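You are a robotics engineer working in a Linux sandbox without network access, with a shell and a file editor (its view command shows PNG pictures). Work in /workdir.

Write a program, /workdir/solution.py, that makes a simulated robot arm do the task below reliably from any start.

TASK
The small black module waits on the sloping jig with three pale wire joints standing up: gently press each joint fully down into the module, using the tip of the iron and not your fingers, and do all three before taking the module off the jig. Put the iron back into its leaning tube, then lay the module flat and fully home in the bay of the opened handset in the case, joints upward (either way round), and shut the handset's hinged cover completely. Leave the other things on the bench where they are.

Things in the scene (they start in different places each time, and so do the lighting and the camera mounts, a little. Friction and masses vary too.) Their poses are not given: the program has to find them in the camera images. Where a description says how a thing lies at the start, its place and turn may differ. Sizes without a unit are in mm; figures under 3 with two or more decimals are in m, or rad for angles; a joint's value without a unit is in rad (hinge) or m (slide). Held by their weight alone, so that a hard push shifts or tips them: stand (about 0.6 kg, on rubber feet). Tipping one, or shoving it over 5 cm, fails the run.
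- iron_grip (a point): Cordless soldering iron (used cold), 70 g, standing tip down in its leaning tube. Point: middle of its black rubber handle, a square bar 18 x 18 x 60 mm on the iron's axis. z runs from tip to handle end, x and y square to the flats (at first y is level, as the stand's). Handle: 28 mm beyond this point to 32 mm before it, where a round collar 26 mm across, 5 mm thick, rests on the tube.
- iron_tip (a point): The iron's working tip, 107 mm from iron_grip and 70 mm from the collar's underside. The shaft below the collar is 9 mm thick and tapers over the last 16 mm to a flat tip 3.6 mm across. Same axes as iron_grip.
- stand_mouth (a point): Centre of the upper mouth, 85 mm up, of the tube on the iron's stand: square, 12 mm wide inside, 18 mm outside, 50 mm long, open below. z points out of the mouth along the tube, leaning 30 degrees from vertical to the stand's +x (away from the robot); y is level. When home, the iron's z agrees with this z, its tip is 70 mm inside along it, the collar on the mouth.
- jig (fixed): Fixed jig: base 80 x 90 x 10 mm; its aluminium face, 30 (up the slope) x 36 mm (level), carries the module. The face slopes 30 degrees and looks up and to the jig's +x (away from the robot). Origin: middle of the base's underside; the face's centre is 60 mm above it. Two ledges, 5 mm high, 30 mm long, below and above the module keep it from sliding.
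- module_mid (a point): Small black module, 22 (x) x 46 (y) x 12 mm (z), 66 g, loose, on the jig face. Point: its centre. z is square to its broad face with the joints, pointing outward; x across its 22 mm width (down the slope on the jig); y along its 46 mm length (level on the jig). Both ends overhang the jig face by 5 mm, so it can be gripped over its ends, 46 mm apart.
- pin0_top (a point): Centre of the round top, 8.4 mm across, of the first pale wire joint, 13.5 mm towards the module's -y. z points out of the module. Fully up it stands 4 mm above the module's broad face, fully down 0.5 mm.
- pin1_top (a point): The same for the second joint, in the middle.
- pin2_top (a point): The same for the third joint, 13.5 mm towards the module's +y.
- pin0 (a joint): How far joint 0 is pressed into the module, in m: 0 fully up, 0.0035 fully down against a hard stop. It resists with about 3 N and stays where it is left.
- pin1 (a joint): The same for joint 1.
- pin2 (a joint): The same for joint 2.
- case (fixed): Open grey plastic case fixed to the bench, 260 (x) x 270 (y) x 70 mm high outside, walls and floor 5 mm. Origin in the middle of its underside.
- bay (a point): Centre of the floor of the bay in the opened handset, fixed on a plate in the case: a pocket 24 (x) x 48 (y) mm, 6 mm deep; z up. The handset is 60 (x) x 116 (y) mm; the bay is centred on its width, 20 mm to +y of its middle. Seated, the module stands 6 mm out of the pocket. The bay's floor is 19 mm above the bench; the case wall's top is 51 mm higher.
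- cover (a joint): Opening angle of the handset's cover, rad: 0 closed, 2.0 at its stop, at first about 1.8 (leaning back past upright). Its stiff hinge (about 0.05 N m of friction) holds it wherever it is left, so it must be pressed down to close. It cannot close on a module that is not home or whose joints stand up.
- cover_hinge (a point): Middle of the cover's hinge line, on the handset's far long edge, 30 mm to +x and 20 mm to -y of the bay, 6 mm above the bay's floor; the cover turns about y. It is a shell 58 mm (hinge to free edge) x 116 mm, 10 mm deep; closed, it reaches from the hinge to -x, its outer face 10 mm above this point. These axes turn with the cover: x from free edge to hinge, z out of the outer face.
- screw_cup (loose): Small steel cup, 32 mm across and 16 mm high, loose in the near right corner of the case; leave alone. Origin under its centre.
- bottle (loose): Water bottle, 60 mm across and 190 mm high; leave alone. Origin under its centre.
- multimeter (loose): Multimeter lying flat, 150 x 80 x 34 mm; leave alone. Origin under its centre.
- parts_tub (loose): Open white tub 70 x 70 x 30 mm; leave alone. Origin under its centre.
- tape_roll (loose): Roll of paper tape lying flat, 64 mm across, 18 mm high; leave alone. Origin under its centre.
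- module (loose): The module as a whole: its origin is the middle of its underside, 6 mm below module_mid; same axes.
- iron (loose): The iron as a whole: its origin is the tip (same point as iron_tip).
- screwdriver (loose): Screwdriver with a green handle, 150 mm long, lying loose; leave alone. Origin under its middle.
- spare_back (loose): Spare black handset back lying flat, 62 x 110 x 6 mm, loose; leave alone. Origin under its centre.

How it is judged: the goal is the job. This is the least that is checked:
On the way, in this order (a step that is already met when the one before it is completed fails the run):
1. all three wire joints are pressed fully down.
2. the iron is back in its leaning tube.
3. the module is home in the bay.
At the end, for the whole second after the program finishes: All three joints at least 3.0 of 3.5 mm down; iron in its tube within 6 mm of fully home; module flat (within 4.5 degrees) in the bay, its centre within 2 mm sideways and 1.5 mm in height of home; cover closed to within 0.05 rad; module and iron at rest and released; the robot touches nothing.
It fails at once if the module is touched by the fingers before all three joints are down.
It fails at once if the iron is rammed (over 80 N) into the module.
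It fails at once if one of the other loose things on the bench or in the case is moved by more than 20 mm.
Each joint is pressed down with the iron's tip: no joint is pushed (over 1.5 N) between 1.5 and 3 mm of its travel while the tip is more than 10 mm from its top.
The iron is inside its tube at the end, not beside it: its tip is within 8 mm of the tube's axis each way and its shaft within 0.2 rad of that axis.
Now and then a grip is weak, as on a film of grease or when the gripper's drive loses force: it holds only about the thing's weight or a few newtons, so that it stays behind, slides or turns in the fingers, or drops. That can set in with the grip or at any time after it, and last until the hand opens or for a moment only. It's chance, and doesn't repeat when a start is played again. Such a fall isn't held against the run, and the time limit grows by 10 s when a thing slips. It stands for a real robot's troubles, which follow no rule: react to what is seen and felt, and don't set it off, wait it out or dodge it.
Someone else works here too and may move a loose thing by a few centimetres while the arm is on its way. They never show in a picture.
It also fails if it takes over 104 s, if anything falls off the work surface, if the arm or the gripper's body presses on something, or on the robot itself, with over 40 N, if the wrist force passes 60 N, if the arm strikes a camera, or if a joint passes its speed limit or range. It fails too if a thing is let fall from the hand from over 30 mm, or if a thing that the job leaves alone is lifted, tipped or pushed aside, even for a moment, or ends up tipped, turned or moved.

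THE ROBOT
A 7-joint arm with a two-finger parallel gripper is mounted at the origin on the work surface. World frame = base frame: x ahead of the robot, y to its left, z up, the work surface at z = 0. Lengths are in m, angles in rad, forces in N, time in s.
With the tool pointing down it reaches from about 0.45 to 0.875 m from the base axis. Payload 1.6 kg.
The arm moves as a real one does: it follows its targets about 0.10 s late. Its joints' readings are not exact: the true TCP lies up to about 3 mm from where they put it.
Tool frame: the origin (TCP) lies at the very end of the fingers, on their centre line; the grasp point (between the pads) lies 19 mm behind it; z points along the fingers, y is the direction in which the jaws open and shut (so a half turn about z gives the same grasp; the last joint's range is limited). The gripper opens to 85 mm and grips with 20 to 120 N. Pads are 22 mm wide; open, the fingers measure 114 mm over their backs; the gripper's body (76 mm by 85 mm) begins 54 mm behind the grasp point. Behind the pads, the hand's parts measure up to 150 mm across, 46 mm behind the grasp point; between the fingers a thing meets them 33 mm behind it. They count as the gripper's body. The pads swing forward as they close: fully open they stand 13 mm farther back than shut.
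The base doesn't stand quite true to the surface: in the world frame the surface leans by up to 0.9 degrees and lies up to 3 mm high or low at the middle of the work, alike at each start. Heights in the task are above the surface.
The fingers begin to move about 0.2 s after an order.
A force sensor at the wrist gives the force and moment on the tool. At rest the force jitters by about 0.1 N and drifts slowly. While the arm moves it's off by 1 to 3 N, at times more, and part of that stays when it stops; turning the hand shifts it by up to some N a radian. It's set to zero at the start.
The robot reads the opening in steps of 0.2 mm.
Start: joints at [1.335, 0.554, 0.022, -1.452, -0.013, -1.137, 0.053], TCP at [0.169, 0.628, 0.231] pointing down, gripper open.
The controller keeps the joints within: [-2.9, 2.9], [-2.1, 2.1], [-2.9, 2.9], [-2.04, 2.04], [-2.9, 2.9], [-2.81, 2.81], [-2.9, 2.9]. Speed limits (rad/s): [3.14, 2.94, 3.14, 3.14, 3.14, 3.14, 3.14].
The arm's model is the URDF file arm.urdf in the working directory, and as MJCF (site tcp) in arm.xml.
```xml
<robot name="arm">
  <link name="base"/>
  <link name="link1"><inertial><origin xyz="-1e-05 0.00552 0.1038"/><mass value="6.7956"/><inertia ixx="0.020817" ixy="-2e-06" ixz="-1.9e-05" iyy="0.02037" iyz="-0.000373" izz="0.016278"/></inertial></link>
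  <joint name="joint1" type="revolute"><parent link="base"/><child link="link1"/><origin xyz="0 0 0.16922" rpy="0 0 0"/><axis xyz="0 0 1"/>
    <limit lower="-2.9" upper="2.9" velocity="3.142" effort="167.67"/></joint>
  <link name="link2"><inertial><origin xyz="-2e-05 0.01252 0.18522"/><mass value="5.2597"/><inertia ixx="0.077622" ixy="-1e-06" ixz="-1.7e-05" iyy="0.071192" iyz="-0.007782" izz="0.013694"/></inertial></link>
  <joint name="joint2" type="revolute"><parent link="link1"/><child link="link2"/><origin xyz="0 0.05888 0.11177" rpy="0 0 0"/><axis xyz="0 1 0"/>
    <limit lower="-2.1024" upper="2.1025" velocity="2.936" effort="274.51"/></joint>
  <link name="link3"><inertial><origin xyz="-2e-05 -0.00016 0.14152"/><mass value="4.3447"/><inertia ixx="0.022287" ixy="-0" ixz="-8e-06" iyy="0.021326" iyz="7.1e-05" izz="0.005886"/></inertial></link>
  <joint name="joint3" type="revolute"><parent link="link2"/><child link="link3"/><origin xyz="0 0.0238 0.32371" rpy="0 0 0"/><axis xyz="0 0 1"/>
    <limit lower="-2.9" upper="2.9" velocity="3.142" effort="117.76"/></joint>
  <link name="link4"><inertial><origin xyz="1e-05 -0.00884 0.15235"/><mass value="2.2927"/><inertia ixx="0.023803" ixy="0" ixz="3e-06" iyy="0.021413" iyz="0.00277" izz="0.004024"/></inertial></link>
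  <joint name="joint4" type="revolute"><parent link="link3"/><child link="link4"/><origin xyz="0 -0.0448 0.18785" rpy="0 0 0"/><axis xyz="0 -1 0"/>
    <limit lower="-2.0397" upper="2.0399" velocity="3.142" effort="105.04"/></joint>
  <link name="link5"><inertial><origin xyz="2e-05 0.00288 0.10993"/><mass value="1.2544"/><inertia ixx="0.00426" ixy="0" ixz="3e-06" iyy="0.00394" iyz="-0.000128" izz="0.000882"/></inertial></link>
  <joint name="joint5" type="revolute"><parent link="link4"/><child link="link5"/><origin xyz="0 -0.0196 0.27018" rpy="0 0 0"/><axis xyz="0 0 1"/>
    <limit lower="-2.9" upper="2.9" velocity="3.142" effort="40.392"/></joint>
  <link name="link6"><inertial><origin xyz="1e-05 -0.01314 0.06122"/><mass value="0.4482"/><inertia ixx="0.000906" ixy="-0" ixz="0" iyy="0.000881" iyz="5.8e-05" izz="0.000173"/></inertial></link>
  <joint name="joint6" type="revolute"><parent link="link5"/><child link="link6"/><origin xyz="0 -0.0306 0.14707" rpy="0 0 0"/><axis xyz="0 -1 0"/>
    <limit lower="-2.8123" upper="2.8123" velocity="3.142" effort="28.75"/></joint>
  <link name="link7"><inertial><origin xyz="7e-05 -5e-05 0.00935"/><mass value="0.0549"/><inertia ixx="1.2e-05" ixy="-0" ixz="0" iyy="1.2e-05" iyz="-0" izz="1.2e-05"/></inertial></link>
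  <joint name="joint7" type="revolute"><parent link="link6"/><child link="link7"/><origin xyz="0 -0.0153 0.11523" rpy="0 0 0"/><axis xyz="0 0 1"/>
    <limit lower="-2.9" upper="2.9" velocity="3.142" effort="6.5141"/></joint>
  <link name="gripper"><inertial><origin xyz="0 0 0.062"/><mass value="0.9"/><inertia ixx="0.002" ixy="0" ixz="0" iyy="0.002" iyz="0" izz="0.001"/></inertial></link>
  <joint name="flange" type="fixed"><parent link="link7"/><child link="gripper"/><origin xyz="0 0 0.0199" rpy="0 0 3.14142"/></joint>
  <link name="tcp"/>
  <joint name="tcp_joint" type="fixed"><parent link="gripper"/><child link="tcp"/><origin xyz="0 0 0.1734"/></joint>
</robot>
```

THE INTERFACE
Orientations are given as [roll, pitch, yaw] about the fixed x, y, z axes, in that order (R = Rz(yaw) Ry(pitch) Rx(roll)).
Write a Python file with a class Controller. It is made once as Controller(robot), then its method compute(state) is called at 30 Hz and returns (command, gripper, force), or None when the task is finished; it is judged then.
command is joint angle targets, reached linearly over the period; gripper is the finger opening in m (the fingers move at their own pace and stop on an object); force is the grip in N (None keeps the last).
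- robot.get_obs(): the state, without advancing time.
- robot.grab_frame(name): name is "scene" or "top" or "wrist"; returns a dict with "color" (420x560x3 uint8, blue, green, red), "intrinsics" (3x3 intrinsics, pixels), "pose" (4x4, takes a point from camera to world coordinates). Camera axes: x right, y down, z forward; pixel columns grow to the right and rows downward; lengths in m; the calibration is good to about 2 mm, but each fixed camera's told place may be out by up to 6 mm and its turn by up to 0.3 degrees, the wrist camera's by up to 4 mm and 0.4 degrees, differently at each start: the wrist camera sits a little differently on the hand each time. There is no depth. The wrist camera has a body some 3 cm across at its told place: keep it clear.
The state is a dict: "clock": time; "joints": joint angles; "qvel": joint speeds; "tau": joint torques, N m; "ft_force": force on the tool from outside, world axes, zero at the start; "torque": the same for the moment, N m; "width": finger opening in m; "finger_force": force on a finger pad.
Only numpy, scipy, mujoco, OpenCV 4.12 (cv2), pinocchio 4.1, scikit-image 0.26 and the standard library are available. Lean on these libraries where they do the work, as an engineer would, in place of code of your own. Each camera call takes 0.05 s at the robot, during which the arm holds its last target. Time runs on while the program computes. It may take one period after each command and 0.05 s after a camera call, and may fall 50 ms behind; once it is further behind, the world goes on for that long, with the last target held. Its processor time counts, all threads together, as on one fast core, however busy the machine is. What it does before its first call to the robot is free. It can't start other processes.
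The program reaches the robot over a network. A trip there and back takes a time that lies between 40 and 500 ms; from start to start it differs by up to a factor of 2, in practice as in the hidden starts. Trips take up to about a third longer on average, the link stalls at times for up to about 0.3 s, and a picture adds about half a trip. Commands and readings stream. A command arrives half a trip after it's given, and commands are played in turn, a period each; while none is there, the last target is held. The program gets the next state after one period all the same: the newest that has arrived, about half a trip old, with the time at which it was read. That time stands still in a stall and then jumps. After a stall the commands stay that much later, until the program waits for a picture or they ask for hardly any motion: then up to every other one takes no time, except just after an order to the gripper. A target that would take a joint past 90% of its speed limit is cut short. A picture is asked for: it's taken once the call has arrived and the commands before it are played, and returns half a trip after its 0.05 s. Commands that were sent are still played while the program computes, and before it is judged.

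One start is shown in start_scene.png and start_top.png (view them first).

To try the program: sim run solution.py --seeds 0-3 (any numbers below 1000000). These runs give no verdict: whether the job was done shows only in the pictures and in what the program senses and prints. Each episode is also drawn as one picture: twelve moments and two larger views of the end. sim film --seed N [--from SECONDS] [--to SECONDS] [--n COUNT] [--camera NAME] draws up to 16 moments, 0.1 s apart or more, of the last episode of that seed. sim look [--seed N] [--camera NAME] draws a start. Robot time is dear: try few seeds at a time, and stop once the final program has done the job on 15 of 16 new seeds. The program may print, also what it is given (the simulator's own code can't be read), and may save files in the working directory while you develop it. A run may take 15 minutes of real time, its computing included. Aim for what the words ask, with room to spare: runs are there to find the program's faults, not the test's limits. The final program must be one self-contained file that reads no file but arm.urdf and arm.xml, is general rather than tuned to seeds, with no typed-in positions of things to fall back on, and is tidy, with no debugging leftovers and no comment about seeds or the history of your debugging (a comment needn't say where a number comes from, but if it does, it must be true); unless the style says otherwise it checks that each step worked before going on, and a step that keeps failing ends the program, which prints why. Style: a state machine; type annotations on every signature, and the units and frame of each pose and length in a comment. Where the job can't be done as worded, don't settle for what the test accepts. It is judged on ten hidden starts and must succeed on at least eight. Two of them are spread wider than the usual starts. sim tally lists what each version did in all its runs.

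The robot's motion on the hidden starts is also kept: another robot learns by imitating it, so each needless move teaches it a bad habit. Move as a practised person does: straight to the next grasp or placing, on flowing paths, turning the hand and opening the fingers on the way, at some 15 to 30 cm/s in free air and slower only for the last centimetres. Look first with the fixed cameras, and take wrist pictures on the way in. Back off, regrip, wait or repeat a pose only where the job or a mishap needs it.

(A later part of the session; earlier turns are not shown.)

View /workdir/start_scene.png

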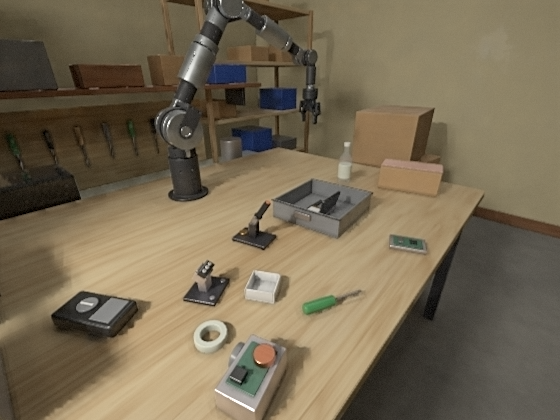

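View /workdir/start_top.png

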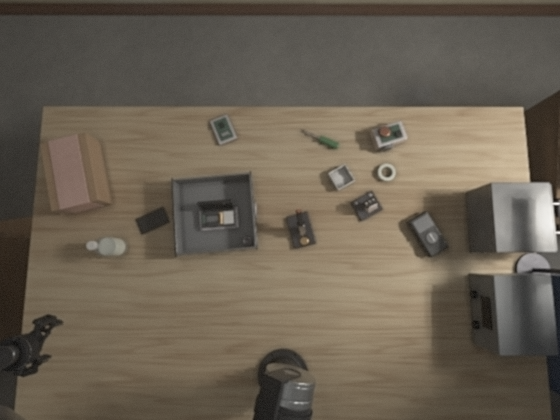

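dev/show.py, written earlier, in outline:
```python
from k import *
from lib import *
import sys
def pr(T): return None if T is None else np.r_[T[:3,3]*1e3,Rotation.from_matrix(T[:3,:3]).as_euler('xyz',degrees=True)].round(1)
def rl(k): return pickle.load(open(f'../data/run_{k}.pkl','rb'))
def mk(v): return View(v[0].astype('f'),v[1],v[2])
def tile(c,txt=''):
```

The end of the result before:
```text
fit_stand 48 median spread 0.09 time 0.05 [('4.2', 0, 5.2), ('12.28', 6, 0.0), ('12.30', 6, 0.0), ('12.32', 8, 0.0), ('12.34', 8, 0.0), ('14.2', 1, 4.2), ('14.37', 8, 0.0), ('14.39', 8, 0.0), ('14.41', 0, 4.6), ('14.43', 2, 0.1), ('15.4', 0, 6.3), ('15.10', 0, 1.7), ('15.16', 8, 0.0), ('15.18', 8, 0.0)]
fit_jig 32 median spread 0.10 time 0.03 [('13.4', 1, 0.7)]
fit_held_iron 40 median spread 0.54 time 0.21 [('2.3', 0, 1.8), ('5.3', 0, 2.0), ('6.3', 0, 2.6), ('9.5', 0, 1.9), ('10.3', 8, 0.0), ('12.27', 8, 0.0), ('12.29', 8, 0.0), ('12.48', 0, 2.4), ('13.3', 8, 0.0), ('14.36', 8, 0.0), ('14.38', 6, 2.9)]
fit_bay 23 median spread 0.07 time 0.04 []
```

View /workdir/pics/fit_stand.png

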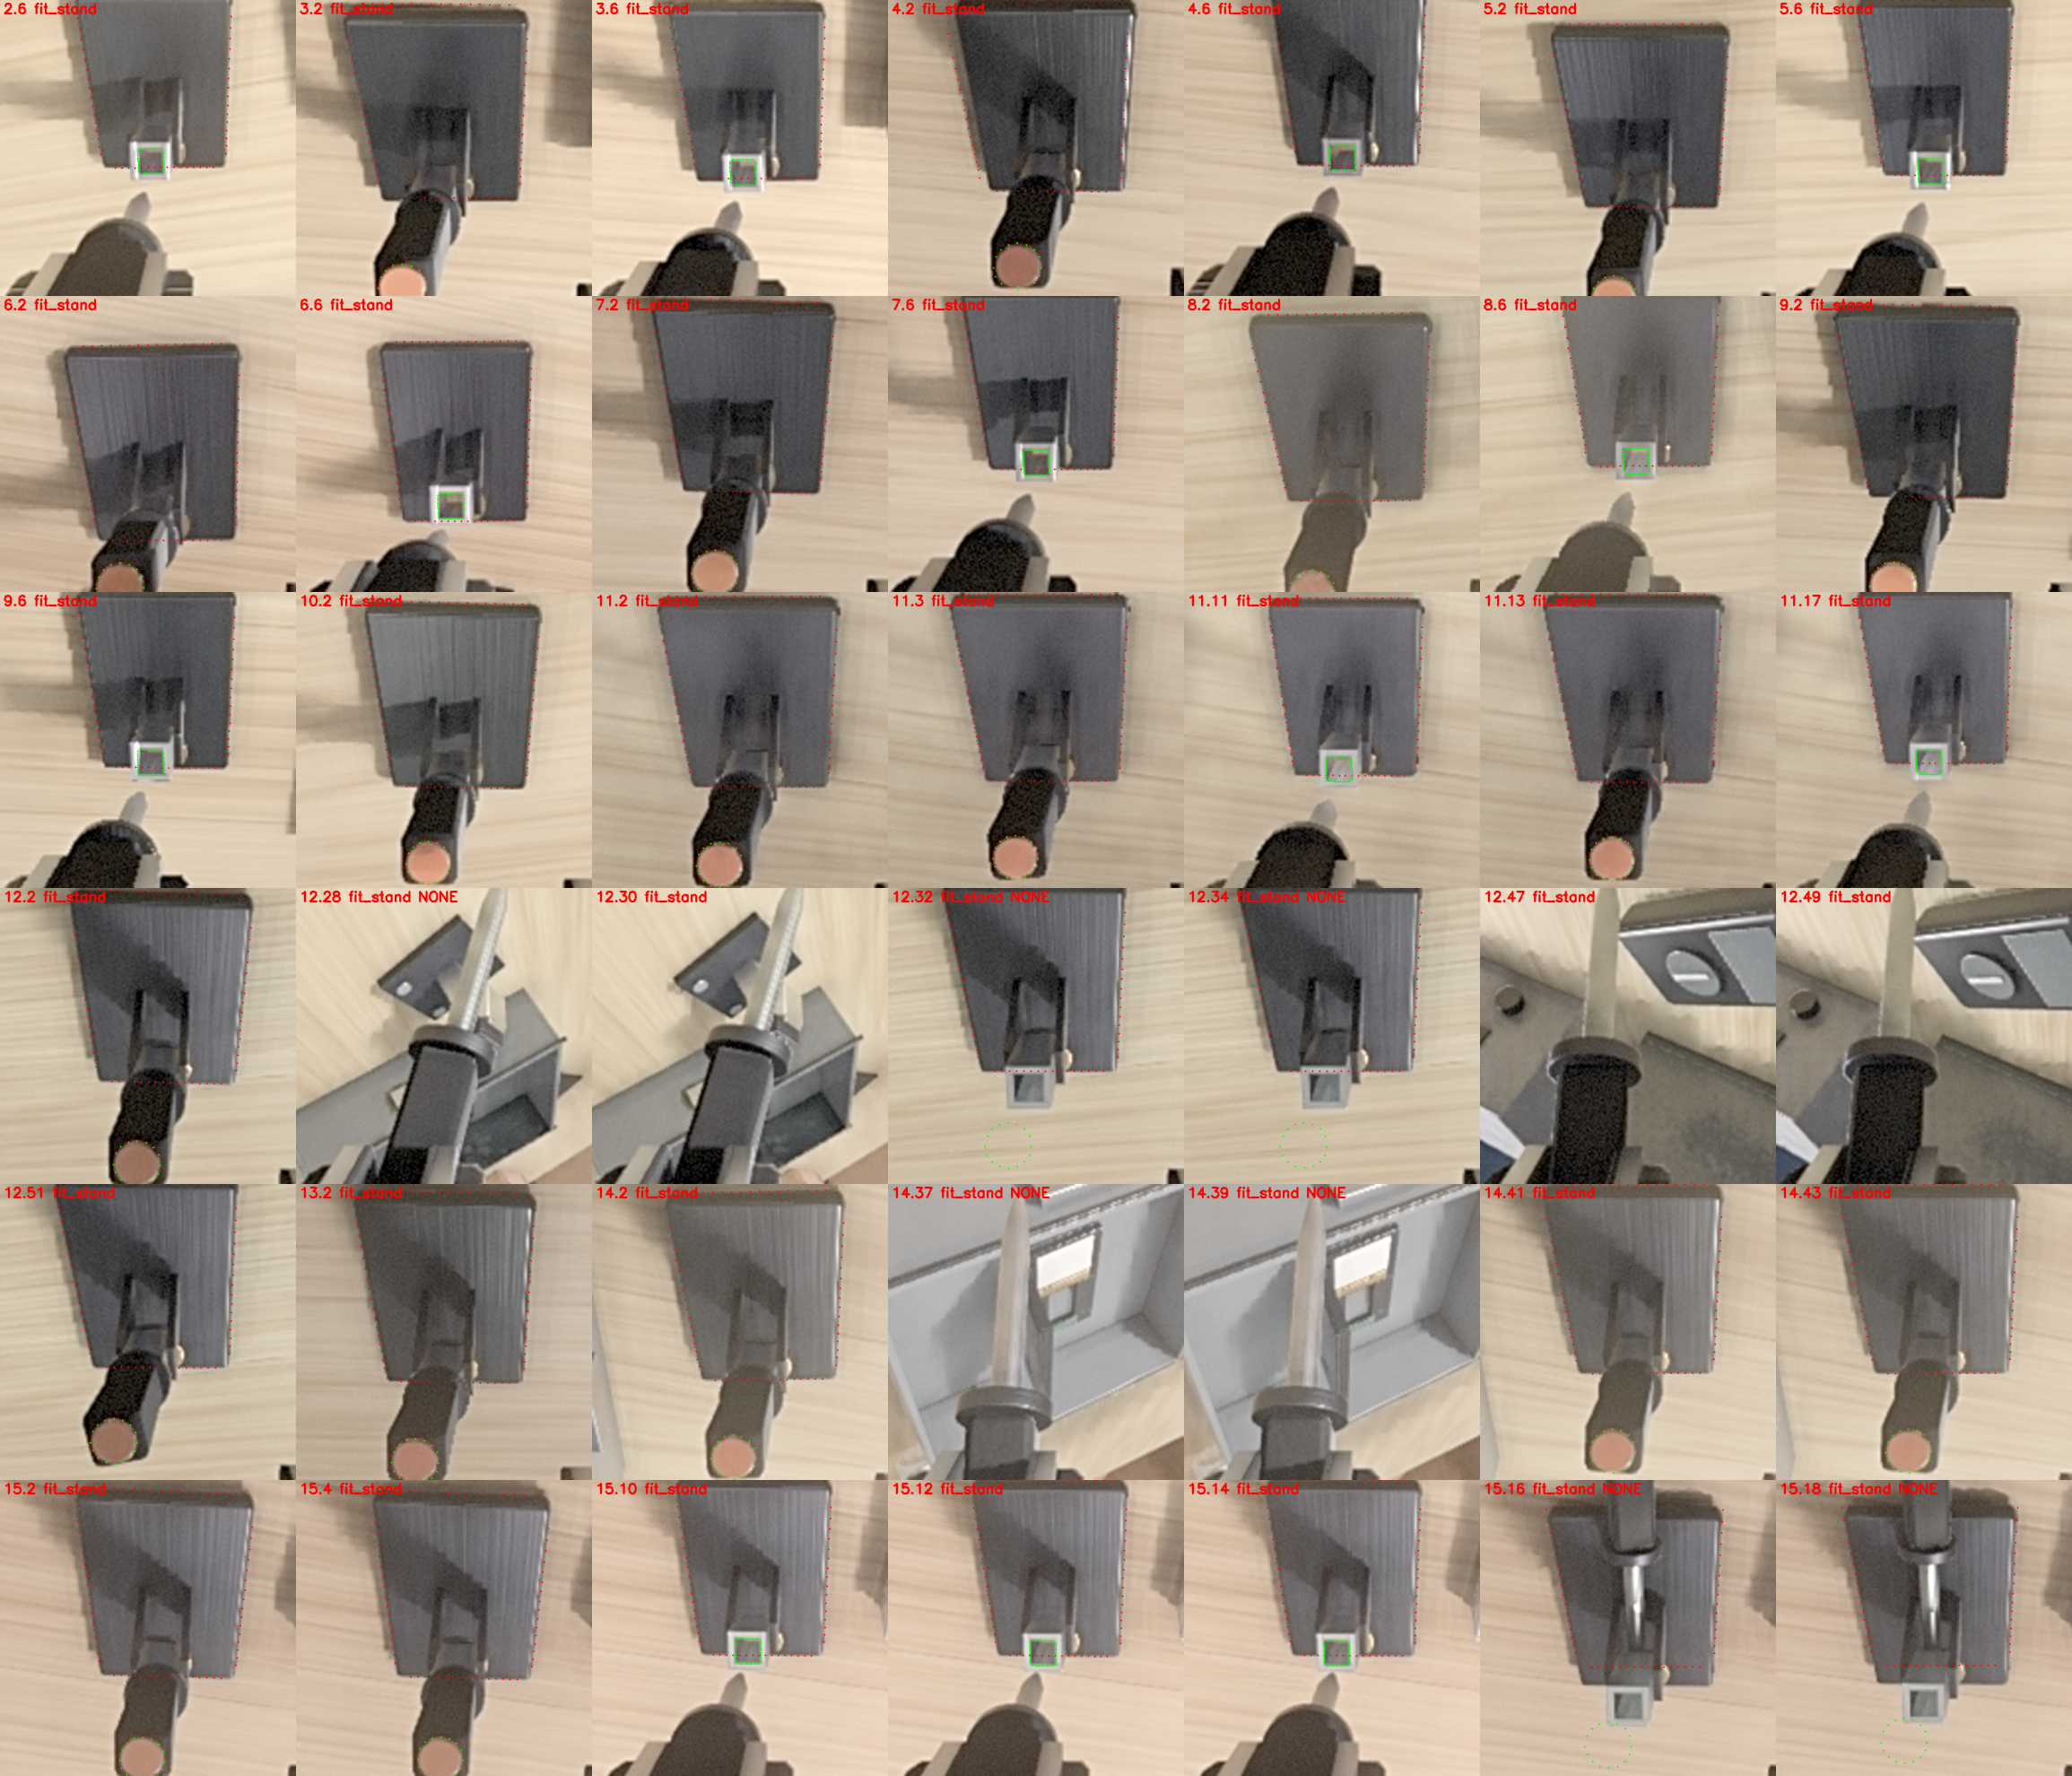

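```bash
cd /workdir/dev; export OMP_NUM_THREADS=1 OPENBLAS_NUM_THREADS=1; python -c "
from show import *
A=[];B=[];C=[]
for k,j in ((4,2),(14,2),(15,4),(0,2),(8,2)):
    v=mk(rl(k)[2][j][1]);h=v.hues().image
    A.append(crop(v.image.astype('u1'),260,175,75,3))
    for L,g in ((B,(h@[-.5,.5,1]-150)*2),(C,(h@[-1,0,1]+30)*2)): L.append(crop(cv2.cvtColor(np.clip(g,0,255).astype('u1'),8),260,175,75,3))
cv2.imwrite('../pics/a.png',grid(A+B+C,5))"
```

View /workdir/pics/a.png

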